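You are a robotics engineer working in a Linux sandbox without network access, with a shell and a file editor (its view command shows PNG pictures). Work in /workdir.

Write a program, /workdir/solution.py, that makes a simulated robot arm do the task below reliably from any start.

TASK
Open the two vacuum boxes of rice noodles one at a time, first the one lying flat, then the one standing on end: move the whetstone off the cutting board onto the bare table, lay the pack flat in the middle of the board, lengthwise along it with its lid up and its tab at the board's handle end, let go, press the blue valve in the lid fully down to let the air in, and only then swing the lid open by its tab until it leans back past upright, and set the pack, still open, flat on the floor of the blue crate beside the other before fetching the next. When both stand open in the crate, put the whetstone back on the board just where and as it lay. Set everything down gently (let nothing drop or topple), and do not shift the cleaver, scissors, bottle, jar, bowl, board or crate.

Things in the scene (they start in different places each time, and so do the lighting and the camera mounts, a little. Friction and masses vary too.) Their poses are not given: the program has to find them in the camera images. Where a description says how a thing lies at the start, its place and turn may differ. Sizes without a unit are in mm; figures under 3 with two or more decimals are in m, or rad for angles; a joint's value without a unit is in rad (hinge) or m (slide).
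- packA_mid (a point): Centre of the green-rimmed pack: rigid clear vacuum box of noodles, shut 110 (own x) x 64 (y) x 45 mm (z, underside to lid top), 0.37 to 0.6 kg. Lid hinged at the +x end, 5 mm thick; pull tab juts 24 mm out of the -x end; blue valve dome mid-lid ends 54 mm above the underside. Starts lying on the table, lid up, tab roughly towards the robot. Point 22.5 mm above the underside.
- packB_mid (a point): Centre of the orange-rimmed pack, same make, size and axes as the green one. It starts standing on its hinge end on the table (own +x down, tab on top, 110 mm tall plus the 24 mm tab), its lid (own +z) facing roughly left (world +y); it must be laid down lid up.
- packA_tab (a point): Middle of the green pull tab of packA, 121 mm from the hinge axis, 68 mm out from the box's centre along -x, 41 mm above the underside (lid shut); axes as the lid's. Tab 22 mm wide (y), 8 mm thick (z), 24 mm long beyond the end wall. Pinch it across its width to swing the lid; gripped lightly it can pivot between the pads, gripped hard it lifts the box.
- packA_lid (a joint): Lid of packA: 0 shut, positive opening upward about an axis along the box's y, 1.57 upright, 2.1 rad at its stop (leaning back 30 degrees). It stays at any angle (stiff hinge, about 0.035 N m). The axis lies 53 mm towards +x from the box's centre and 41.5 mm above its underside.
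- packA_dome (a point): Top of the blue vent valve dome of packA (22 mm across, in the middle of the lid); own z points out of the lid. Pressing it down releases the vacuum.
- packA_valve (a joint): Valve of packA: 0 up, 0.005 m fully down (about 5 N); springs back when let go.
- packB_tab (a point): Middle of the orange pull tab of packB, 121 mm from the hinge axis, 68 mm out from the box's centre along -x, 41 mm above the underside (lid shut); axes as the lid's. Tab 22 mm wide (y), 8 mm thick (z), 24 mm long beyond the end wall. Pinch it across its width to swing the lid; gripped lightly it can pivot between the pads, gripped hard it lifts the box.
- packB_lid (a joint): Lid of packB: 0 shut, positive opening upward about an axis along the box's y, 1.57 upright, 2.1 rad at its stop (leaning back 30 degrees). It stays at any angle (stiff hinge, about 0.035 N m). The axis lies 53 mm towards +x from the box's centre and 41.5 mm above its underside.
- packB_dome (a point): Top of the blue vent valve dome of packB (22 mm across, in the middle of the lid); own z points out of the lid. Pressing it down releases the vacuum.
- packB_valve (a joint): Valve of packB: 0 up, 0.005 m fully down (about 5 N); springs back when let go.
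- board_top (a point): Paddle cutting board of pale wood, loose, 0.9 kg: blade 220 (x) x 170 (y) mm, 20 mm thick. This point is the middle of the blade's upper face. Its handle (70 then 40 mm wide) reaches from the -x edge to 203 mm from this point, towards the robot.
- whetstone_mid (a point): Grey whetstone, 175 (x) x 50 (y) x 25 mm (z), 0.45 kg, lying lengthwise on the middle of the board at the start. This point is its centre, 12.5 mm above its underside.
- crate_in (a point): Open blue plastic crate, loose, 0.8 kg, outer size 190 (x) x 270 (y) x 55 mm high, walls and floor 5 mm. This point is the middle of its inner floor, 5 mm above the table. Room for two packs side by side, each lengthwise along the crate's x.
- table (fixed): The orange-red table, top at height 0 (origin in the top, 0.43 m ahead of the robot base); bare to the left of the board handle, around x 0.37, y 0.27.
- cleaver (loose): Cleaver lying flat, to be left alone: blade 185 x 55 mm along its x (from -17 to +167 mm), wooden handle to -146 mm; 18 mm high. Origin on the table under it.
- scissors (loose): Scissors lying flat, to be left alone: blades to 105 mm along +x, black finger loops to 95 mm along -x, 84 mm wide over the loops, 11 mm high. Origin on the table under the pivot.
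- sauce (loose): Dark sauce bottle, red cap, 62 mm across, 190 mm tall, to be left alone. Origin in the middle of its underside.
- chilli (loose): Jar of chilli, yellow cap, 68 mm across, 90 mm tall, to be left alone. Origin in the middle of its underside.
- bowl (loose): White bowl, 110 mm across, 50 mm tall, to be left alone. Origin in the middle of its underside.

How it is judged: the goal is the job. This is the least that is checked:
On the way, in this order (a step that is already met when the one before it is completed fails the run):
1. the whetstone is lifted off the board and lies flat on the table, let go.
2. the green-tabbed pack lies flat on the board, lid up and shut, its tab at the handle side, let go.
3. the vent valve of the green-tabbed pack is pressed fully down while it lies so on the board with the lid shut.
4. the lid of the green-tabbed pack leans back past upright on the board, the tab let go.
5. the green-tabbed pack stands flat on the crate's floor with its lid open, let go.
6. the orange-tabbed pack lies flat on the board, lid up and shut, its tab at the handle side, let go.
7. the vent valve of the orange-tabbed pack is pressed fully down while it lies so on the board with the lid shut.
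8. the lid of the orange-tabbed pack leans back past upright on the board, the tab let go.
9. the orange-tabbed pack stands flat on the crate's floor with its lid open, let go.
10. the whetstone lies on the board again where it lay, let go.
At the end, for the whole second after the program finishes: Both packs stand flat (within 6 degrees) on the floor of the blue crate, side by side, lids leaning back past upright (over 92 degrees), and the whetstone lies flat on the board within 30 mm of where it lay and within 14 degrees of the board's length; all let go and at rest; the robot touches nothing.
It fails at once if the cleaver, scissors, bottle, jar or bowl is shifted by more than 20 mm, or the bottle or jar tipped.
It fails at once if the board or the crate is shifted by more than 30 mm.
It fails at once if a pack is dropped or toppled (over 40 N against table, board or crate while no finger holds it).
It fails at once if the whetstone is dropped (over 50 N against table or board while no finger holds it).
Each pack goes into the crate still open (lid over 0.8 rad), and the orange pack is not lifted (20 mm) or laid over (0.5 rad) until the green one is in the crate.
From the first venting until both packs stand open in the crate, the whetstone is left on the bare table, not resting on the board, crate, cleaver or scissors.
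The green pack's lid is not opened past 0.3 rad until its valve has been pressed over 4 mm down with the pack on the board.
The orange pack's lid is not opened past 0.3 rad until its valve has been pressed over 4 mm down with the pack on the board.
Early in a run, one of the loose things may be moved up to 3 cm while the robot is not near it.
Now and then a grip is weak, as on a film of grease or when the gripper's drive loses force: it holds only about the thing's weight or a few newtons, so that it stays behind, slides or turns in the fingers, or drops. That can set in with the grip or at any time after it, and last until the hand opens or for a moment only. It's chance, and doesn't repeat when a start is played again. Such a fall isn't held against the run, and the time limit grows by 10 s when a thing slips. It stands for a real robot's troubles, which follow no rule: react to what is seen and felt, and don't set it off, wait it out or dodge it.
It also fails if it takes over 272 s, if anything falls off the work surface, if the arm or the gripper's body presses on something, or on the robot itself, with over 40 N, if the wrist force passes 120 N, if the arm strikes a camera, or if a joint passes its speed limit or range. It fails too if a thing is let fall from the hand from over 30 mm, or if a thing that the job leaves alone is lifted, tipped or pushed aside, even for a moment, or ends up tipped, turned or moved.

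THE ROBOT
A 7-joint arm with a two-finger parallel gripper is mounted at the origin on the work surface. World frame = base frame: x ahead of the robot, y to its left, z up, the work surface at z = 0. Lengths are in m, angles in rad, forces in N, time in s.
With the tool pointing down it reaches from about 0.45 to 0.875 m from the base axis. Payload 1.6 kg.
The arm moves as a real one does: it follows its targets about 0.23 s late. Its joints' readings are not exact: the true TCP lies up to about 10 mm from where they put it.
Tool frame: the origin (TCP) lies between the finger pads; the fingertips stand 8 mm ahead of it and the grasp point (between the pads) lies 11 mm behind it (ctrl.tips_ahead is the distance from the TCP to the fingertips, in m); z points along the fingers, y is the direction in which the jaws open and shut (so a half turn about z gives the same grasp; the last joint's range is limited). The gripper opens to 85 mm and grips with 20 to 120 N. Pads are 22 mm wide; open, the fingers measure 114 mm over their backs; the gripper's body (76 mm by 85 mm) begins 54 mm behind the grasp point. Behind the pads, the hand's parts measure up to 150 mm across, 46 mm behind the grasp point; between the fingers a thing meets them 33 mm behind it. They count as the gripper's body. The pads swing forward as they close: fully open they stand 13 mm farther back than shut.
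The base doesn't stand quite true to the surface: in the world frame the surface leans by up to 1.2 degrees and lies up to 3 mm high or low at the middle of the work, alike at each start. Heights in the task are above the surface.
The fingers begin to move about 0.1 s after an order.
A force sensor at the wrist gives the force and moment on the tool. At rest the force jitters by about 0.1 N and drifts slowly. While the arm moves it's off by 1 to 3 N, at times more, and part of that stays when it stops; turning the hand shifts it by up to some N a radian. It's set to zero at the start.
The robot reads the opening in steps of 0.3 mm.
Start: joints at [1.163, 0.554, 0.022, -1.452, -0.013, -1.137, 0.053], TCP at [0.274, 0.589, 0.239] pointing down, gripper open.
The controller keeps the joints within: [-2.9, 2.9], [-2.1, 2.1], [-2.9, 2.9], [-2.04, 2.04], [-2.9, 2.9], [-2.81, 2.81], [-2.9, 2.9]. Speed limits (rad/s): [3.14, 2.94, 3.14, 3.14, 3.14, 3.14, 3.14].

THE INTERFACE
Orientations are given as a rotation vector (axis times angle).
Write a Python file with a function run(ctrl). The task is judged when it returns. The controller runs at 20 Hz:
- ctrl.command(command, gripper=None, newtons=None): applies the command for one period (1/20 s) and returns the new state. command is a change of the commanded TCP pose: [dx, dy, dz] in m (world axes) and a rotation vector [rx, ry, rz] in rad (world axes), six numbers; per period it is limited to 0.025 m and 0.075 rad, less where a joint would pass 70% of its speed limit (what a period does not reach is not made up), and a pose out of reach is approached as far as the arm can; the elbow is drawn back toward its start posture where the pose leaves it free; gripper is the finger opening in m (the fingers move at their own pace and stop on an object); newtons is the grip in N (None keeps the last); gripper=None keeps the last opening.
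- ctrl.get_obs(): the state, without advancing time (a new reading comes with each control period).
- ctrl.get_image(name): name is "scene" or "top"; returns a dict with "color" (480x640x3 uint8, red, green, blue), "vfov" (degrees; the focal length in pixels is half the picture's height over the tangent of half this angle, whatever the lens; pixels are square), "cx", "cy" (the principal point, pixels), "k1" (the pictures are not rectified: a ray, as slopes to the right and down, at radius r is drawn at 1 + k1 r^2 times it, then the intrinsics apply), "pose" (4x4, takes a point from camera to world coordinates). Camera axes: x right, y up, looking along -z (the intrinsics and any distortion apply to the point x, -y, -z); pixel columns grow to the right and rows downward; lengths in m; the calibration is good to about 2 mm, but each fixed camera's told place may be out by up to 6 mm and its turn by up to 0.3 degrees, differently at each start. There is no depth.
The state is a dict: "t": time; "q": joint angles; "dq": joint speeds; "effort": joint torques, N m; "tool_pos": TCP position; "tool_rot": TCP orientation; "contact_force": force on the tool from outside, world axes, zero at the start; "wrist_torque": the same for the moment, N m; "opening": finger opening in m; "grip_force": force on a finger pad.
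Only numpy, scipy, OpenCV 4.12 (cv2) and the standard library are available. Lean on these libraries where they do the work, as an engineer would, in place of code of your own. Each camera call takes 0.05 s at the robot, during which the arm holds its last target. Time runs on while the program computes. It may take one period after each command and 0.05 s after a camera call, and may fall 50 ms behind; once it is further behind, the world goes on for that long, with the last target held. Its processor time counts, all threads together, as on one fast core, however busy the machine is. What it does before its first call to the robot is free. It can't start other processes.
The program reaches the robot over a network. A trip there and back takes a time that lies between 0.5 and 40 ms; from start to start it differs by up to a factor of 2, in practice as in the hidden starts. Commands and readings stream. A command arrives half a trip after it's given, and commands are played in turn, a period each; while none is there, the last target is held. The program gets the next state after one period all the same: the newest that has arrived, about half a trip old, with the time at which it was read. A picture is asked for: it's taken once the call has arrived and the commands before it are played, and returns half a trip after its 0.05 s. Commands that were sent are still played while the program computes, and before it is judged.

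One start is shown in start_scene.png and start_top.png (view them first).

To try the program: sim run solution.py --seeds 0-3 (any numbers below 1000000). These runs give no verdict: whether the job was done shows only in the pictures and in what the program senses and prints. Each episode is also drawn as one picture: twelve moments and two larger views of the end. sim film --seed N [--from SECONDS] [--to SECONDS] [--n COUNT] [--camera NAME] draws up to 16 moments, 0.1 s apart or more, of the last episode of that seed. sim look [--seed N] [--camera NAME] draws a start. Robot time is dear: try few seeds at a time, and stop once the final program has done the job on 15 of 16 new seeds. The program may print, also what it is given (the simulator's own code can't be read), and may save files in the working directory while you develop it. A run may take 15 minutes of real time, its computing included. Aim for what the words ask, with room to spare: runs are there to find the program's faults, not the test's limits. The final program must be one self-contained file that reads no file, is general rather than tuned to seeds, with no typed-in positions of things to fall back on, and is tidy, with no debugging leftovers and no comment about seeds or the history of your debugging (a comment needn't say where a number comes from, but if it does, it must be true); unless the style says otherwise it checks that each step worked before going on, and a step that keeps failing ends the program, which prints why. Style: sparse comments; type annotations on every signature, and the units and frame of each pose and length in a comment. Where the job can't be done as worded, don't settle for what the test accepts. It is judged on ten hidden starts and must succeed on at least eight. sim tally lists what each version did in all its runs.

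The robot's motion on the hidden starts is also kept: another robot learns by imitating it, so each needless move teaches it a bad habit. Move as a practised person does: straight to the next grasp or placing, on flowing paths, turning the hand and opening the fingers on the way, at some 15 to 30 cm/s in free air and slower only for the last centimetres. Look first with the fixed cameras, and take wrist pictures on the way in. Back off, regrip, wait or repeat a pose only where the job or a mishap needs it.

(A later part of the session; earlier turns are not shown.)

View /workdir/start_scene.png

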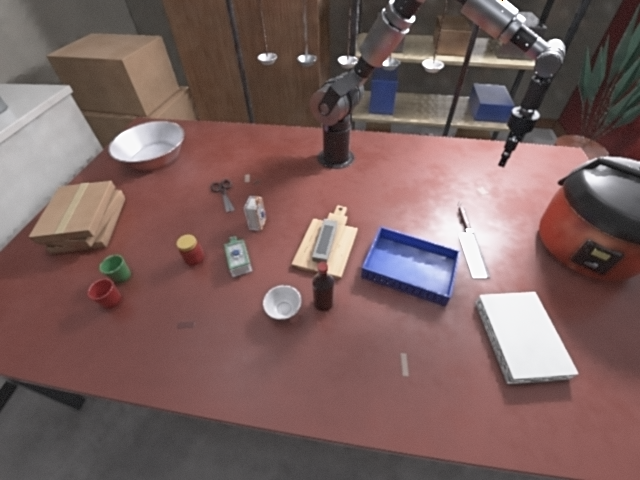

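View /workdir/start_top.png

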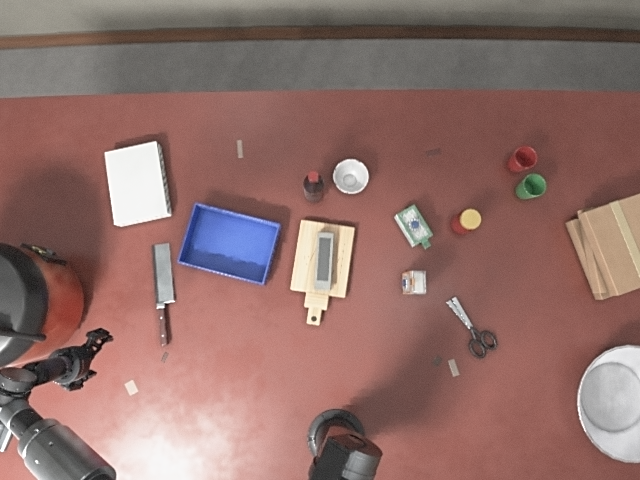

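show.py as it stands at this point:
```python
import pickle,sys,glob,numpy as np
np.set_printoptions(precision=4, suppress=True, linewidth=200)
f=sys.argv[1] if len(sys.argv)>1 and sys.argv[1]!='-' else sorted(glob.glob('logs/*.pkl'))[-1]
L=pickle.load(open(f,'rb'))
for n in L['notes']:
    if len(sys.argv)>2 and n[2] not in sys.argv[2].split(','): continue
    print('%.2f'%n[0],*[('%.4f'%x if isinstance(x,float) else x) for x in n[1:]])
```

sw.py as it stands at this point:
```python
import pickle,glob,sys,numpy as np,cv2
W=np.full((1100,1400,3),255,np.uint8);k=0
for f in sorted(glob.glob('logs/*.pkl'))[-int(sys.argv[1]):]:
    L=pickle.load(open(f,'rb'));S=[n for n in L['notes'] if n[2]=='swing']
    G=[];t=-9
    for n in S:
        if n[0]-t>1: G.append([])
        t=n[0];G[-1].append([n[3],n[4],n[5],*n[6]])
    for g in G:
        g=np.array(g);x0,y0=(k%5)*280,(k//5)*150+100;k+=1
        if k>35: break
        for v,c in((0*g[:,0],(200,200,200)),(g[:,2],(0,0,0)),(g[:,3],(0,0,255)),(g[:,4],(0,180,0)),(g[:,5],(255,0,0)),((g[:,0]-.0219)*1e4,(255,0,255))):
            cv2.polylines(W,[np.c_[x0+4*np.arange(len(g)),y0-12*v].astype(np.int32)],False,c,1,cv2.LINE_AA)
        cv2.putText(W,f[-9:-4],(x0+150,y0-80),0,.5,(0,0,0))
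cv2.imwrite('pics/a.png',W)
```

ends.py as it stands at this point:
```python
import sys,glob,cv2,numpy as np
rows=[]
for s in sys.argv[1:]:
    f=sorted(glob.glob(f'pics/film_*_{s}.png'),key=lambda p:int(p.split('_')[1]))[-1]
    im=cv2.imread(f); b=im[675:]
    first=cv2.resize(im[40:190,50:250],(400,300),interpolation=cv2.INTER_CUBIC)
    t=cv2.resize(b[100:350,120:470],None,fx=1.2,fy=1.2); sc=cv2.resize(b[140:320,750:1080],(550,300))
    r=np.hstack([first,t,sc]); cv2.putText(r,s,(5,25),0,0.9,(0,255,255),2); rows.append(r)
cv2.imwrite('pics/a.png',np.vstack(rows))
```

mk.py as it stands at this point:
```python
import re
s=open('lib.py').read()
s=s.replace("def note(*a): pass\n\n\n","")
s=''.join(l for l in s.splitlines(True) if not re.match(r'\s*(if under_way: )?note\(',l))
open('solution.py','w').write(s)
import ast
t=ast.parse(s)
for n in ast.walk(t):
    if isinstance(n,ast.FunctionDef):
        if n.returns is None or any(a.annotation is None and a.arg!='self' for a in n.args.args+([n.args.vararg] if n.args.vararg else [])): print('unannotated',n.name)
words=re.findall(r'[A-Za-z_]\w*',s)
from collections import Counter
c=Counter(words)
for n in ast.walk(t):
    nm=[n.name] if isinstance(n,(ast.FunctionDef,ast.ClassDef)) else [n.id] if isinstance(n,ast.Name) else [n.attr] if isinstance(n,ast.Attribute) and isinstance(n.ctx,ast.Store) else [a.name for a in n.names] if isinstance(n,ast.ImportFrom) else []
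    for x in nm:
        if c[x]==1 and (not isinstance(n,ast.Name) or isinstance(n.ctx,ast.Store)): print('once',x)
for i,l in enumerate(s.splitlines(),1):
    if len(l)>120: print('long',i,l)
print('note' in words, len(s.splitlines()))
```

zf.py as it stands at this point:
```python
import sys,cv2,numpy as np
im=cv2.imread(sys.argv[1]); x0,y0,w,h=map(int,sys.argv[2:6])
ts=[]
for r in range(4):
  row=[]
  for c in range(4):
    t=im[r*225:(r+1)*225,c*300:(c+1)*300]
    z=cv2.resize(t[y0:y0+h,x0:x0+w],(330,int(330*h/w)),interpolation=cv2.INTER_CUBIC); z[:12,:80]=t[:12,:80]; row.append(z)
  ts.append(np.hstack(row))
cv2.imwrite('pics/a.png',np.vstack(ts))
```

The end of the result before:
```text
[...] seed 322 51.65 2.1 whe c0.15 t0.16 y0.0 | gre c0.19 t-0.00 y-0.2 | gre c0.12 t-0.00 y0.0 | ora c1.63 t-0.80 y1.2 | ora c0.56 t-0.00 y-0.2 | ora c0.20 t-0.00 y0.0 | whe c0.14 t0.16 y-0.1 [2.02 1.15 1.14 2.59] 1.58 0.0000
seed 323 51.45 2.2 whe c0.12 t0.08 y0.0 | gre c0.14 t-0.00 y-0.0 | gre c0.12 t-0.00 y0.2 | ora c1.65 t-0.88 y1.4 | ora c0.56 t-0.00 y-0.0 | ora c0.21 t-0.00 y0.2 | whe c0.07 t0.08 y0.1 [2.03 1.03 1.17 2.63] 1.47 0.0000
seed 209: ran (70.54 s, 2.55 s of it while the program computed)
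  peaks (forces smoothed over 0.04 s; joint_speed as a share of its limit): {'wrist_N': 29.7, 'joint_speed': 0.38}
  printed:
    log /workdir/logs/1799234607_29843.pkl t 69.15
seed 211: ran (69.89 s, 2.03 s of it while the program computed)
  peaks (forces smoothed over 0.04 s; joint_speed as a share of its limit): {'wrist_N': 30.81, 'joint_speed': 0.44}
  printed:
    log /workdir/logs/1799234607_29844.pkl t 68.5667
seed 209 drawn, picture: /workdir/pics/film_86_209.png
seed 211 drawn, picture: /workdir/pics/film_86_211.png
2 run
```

```bash
cd /workdir && for l in 29843 29844; do python3 show.py logs/1799234607_$l.pkl touch,pressed,contact,review,mishap,levelled,choose,regauge | cut -c1-200; echo; done; python3 sw.py 2; python3 -c "
import cv2;cv2.imwrite('pics/b.png',cv2.imread('pics/a.png')[:180])"; python3 ends.py 209 211
```

View /workdir/pics/b.png

View /workdir/pics/a.png

```text
0.00 2 choose whetstone 0.1462 0.0960 0.1600 [0.37 0.29 0.  ] -0.3000 [-0.0022 -0.      0.0157] 0.0850
5.67 5 review green pack [0.0068 0.0269] [0.0059 0.025  0.0012] 0.4244 0.1563
5.67 5 review bottle [-0.0116  0.0004] [-0.0021  0.     -0.0092] 0.1216 0.1244
9.43 5 touch whetstone 0.0009
9.82 7 review bottle [-0.0058  0.0002] [ 0.0005 -0.0003  0.01  ] 0.1259 0.1254
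9.82 7 choose green pack 0.3207 0.0000 -0.0000 [ 0.5029 -0.0333  0.02  ] -0.3620 [ 0.     -0.      0.0149] 0.0850
14.47 10 review bottle [-0.0058  0.0002] [ 0.0008 -0.0003  0.0017] 0.1310 0.1320
17.01 10 touch green pack 0.0013
17.31 12 review bottle [-0.0058  0.0002] [ 0.0005 -0.0003  0.0059] 0.1243 0.1241
19.99 12 pressed 0.0059 -0.0034 [-4.2719  2.0205 27.2564] [ 0.4818  0.9841 -0.0266]
25.01 14 choose green pack 0.1523 0.0000 -0.0000 [0.6439 0.2519 0.005 ] -0.0813 [ 0.     -0.      0.0149] 0.0850
27.26 16 review bottle [-0.0058  0.0002] [ 0.0009 -0.0004 -0.0109] 0.1235 0.1242
31.05 16 touch green pack 0.0004
31.35 18 review bottle [-0.0058  0.0002] [ 0.0004 -0.0004  0.0054] 0.1216 0.1193
31.35 18 choose orange pack 1.8916 0.1875 -1.1750 [ 0.5189 -0.0394  0.02  ] 1.3380 [-0.0203 -0.      0.0224] 0.0850
36.18 21 review bottle [-0.0058  0.0002] [ 0.0007 -0.0003 -0.    ] 0.1242 0.1245
40.02 21 touch orange pack 0.0018
40.32 23 review bottle [-0.0058  0.0002] [ 0.0002 -0.0004  0.0043] 0.1224 0.1221
40.32 23 choose orange pack 0.6800 0.0000 -0.0000 [ 0.5029 -0.0333  0.02  ] -0.3620 [ 0.     -0.      0.0149] 0.0850
43.01 25 review bottle [-0.0087  0.0003] [-0.0003 -0.0003  0.0024] 0.1227 0.1229
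46.28 25 touch orange pack 0.0020
46.58 27 review bottle [-0.0087  0.0003] [-0.0005 -0.0003 -0.0035] 0.1216 0.1229
49.36 27 pressed 0.0060 -0.0047 [-5.2621  3.6903 30.5201] [ 0.8135  1.1361 -0.0251]
54.33 29 choose orange pack 0.2942 0.0000 -0.0000 [0.6355 0.1482 0.005 ] -0.0813 [ 0.     -0.      0.0149] 0.0850
56.62 31 review bottle [-0.0058  0.0002] [ 0.0009 -0.0004 -0.0037] 0.1239 0.1224
59.98 31 touch orange pack 0.0001
60.27 33 review bottle [-0.0087  0.0003] [-0.001  -0.0002 -0.0025] 0.1220 0.1193
60.27 33 choose whetstone 0.1042 0.0960 0.1600 [ 0.4916 -0.022   0.02  ] -0.3204 [-0.0022 -0.      0.0157] 0.0850
63.58 36 review bottle [-0.0058  0.0002] [ 0.0006 -0.0004  0.0002] 0.1191 0.1208
67.47 36 touch whetstone -0.0007
67.87 38 review bottle [-0.0087  0.0003] [-0.0003 -0.0002  0.0101] 0.1183 0.1185

0.00 2 choose whetstone 0.3205 0.1440 0.2400 [0.33 0.29 0.  ] 0.0000 [-0.0033 -0.      0.0168] 0.0850
5.32 5 review orange pack [-0.0095  0.0119] [-0.0104  0.0122  0.0029] 0.3299 0.1290
9.04 5 touch whetstone 0.0010
9.44 7 choose green pack 0.1540 0.0000 -0.0000 [0.5156 0.0086 0.02  ] -0.1849 [ 0.     -0.      0.0149] 0.0850
17.41 10 touch green pack 0.0017
20.36 12 pressed 0.0060 -0.0042 [-4.7118  1.1686 24.2111] [ 0.3257  0.9381 -0.0005]
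25.26 14 choose green pack 0.1192 0.0000 -0.0000 [0.5501 0.3837 0.005 ] 0.0132 [ 0.     -0.      0.0149] 0.0850
31.59 16 touch green pack 0.0003
31.89 18 choose orange pack 1.6671 0.0375 -0.8750 [0.5199 0.0078 0.02  ] 1.3151 [-0.0229 -0.      0.0181] 0.0850
40.58 21 touch orange pack 0.0059
40.88 23 choose orange pack 0.6000 0.0000 -0.0000 [0.5156 0.0086 0.02  ] -0.1849 [ 0.     -0.      0.0149] 0.0850
46.22 25 touch orange pack -0.0002
49.22 27 pressed 0.0054 -0.0049 [-5.9759  2.6668 26.6691] [0.5991 1.1435 0.0119]
54.07 29 choose orange pack 0.3066 0.0000 -0.0000 [0.5515 0.2797 0.005 ] 0.0132 [ 0.     -0.      0.0149] 0.0850
59.85 31 touch orange pack 0.0004
60.15 33 choose whetstone 0.2136 0.1440 0.2400 [0.4969 0.0097 0.02  ] -0.1741 [-0.0033 -0.      0.0168] 0.0850
66.92 36 touch whetstone -0.0010
```

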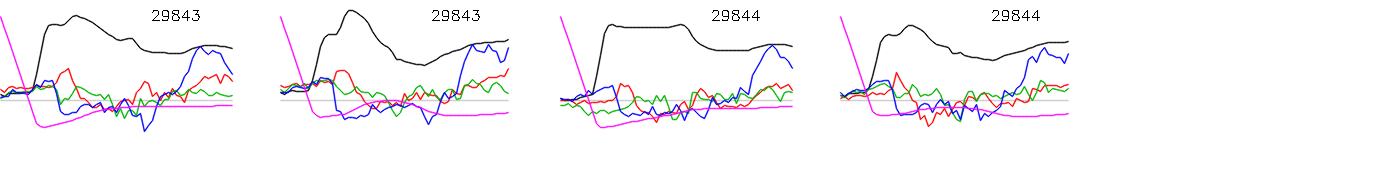

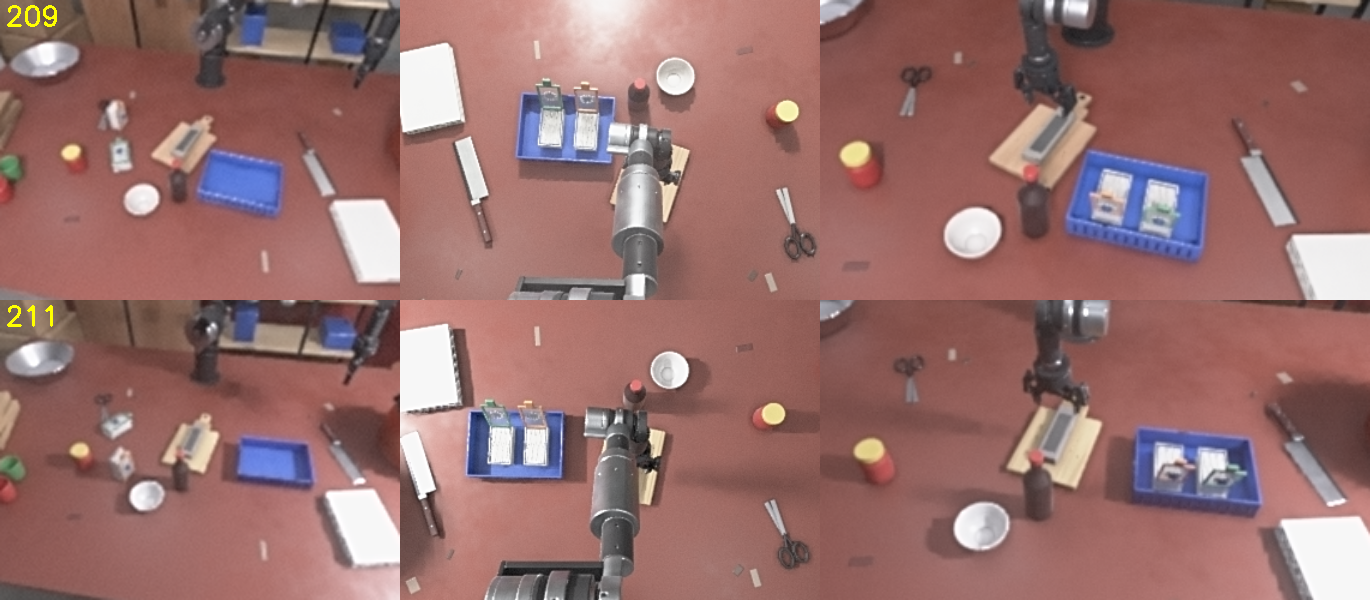

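```bash
cd /workdir && python3 mk.py && sed -n '/def read_lid/,/^# -.*the job/p;/def pinch_step/,/def parking_places/p' solution.py; grep -n -i -E 'seed|debug|open\(|pickle|print' solution.py
```

```text
once annotations
False 1517
    def read_lid(self, views: Sequence[View], pack: Pack) -> float:
        """The lid angle that the pictures show; in doubt, the believed one."""
        angles = np.r_[pack.lid, np.arange(0, 2.11, 0.15)]
        scores = np.array([score(views, pack_shape(pack.trim, angle), pack.pose) for angle in angles])
        scores[0] += 0.03
        return float(angles[scores.argmax()])

    def fit_lid(self, views: Sequence[View], pack: Pack) -> float:
        """Fit the lid angle and pose of a pack that may only have slid a little. Returns the score."""
        for _ in range(2):
            pack.set_lid(self.read_lid(views, pack))
            pack.pose = refine(views, *pack.placed).pose
        angles = np.unique(np.clip(pack.lid + np.arange(-0.2, 0.21, 0.05), 0, 2.1))
        fits = {angle: refine(views, pack_shape(pack.trim, angle), pack.pose, PLANAR, (3, 2, 2)) for angle in angles}
        pack.set_lid(min(fits, key=lambda angle: fits[angle].misfit))
        pack.pose = fits[pack.lid].pose
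        return score(views, *pack.placed)

    def hunt(self, views: Sequence[View], thing: Thing, shape: Shape, swivel: float) -> tuple[float, Array]:
        """The best score and pose for a fallen thing that has turned about the vertical by at most swivel."""
        last = thing.pose
        leans = [0 * X, 0.45 * X, -0.45 * X, 0.45 * Y, -0.45 * Y]
        if isinstance(thing, Pack):
            leans += [1.0 * Y, np.pi / 2 * Y, np.pi * Y, np.pi / 2 * X, -np.pi / 2 * X]
        bearing = turn(np.arctan2(-last[0, 1], last[1, 1]) * Z)

        def worth(pose: Array, radius: float) -> float:
            return score(views, shape, pose, radius) - 0.03 * np.linalg.norm(twist(last, pose)[3:])

        trials = []
        for lean in leans:
            attitude = bearing @ turn(lean) @ shift(-thing.parts[0].pose[:3, 3])
            height = self.level(thing.middle) - apply(attitude, thing.parts[0].edges())[:, 2].min()
            poses = [shift([*thing.middle[:2], height]) @ h @ attitude
                     for h in headings(round(8 * swivel) | 1, 2 * swivel)]
            best = sorted(search(views[0], shape, poses, 0.11), key=lambda entry: -entry[0])[:2]
            trials += [(worth(pose, 0.02), pose) for _, pose in best]
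        results = [(0.0, last)]
        for _, pose in sorted(trials, key=lambda entry: -entry[0])[:4]:
            pose = refine(views[:1], shape, pose, PLANAR, (4, 3)).pose
            pose = refine(views, shape, pose, FREE, (6, 5, 4, 3, 3, 2, 2)).pose
            results.append((worth(pose, 0.003), pose))
        return max(results, key=lambda entry: entry[0])

    def relocate(self, views: Sequence[View], thing: Thing) -> None:
        """Find a thing again near its last pose, however it has come to lie."""
        pictures, views = views, self.unblocked(views, thing)
        vented = isinstance(thing, Pack) and thing.vented
        on_board = abs(thing.pose[2, 3] - BOARD_TOP) < 0.002
        as_it_stood = self.fit_lid(views, thing) if vented and on_board else 0.0
        value, pose = self.hunt(views, thing, thing.shape, 0.8)
        if vented and thing.lid > 1.0:  # the lid may have been knocked down
            other = self.hunt(views, thing, pack_shape(thing.trim, 0.3), 0.8)
            if other[0] > max(0.6, value + 0.1):
                value, pose = other
        if as_it_stood > max(0.15, 0.8 * value):  # a raised lid can pass for a leaning pack
            return
        if value < (0.22 if vented else 0.4):
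            value, pose = max((value, pose), self.hunt(views, thing, thing.shape, np.pi), key=lambda entry: entry[0])
        if value < 0.12:
            raise Failure(f"the {thing.name} is lost from sight")
        if thing is self.stone and pose[:3, 0] @ thing.pose[:3, 0] < 0:
            pose = pose @ turn(np.pi * Z)
        thing.pose = pose
        views = self.unblocked(pictures, thing)
        if vented:
            thing.set_lid(self.read_lid(views, thing))
        thing.pose = refine(views, *thing.placed, FREE, (4, 3, 3, 2, 2)).pose
        thing.pose = self.settled(views, thing)


# ---------------------------------------------------------------- the job
    def pinch_step(self, target: Array | None = None) -> float:
        """One period in which the opening is trimmed to keep the pinch light. Returns the pad force."""
        robot = self.robot
        # N on a pad to m of closing: slow to ease off, because the fingers lag.
        robot.jaws -= np.interp(robot.state["grip_force"], (0.9, 1.2, PINCH, 6, 9), (1e-4, 3.5e-5, 0, -6e-6, -3e-5))
        robot.step(target)
        return float(robot.state["grip_force"])

    def open_lid(self, pack: Pack) -> None:
        robot = self.robot

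        def on_tab(angle: float, tilt: float, inward: float = 0.0) -> Array:
            x, _, z = apply(lid_frame(angle), TAB + inward * X)
            return pack.pose @ grasp_pose(x, z, tilt, TAB_WIDTH, 0.007)

        tilt = self.upright_as_reach_allows(lambda tilt: on_tab(pack.lid, tilt))
        goal = on_tab(pack.lid, tilt)
        if np.linalg.norm(twist(robot.target, goal)[:3]) < 0.1 and robot.opening < 0.01:
            path = stroke(robot.target, goal, self.leave, 0.028 * Z, landing=0.09)
        else:
            path = route(robot.target, goal, self.leave, 0.04 * Z, hand_balls(OPEN), self.scene.solids(pack), 0.09)
        self.follow(path[:5])
        robot.jaws, robot.newtons, self.straddled = 0.045, 20.0, None
        self.follow(path[5:])
        robot.settle(0.0025)
        robot.move_fingers(TAB_WIDTH + 0.0007)
        if not any(self.pinch_step() > 1.2 for _ in range(20)):
            raise Mishap("the tab is not between the fingers")
        start, squeezes = pack.lid, []
        count = round(duration(0.125 * (LID_GOAL - start), speed=0.17) / PERIOD)
        for share in ease(np.arange(1, count + 6) / count):  # a slight inward spiral keeps the box down
            target = on_tab(start + share * (LID_GOAL - start), tilt + share * (0.1 - tilt), 0.003 * share)
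            squeezes.append(self.pinch_step(target))
            if max(squeezes[-6:]) < 0.3:
                robot.halt()
                raise Mishap("the tab slipped out of the fingers")
        robot.move_fingers(0.04)
        pack.set_lid(LID_GOAL)
        self.leave = 0.025 * Z - 0.02 * pack.pose[:3, 0]

    def parking_places(self) -> Options:
1281:            print(f"The {thing.name} has turned in the fingers.")
1334:                print(f"Looking again: {mishap}.")
1517:        print(f"Stopped: {reason}.")
```

```bash
cd /workdir && md5sum solution.py && sim run solution.py --seeds 400-403 | grep -v drawn && python3 ends.py 400 401 402 403
```

View /workdir/pics/a.png

```text
d91b9d16b5a7d1e22e4b5eb03b795ef4  solution.py
seed 400: ran (68.87 s, 2.1 s of it while the program computed)
  peaks (forces smoothed over 0.04 s; joint_speed as a share of its limit): {'wrist_N': 32.5, 'joint_speed': 0.46}
seed 401: ran (75.78 s, 3.83 s of it while the program computed)
  peaks (forces smoothed over 0.04 s; joint_speed as a share of its limit): {'wrist_N': 83.42, 'joint_speed': 0.46}
  printed:
    Looking again: the orange pack shifted in the fingers.
seed 402: ran (67.87 s, 2.08 s of it while the program computed)
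  peaks (forces smoothed over 0.04 s; joint_speed as a share of its limit): {'wrist_N': 30.95, 'joint_speed': 0.45}
seed 403: ran (84.75 s, 6.06 s of it while the program computed)
  peaks (forces smoothed over 0.04 s; joint_speed as a share of its limit): {'wrist_N': 31.28, 'joint_speed': 0.46}
  printed:
    Looking again: the orange pack slipped out of the fingers.
    Looking again: the orange pack slipped out of the fingers.
4 run
```

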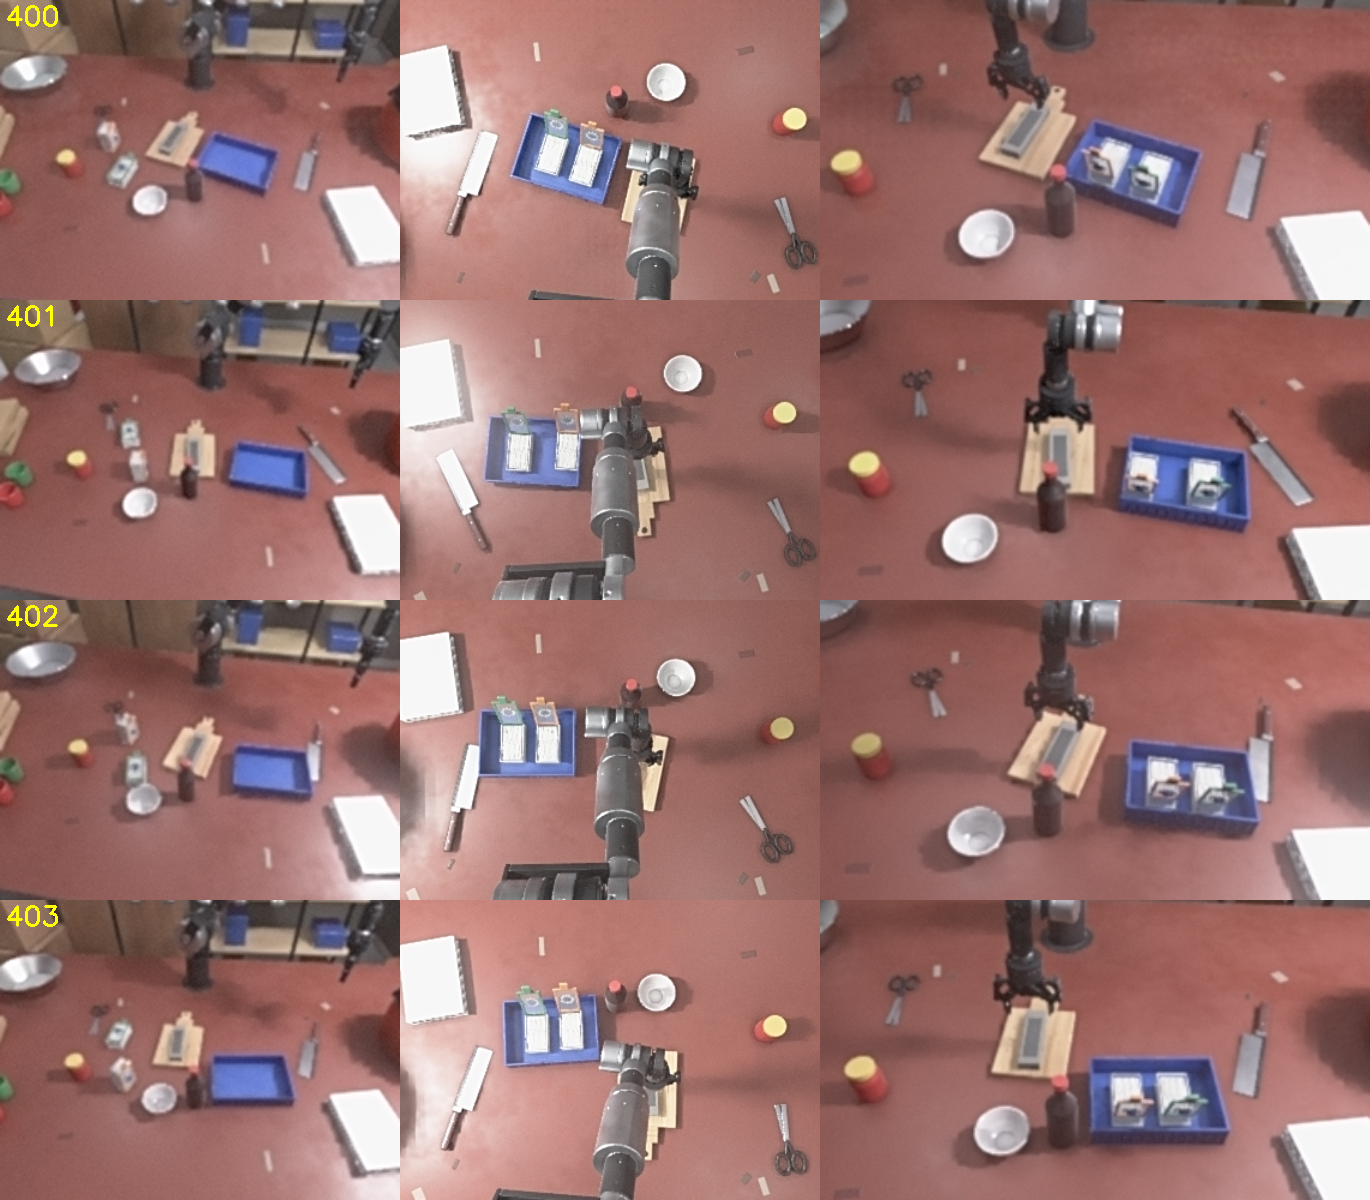

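```bash
cd /workdir && sim tally | tail -1; p=$(sim film --seed 401 --from 55 --to 64 --n 16 --camera scene | awk '{print $2}'); python3 zf.py $p 125 80 90 70; cp pics/a.png pics/b.png; p=$(sim film --seed 403 --from 34 --to 76 --n 16 --camera scene | awk '{print $2}'); python3 zf.py $p 95 65 110 85
```

View /workdir/pics/b.png

View /workdir/pics/a.png

```text
version 20, solution.py as it stands: 4 runs, on seeds 400-403; peak wrist force 83 N, highest fall 16 mm, largest shift of a thing to be left alone 4 mm
```

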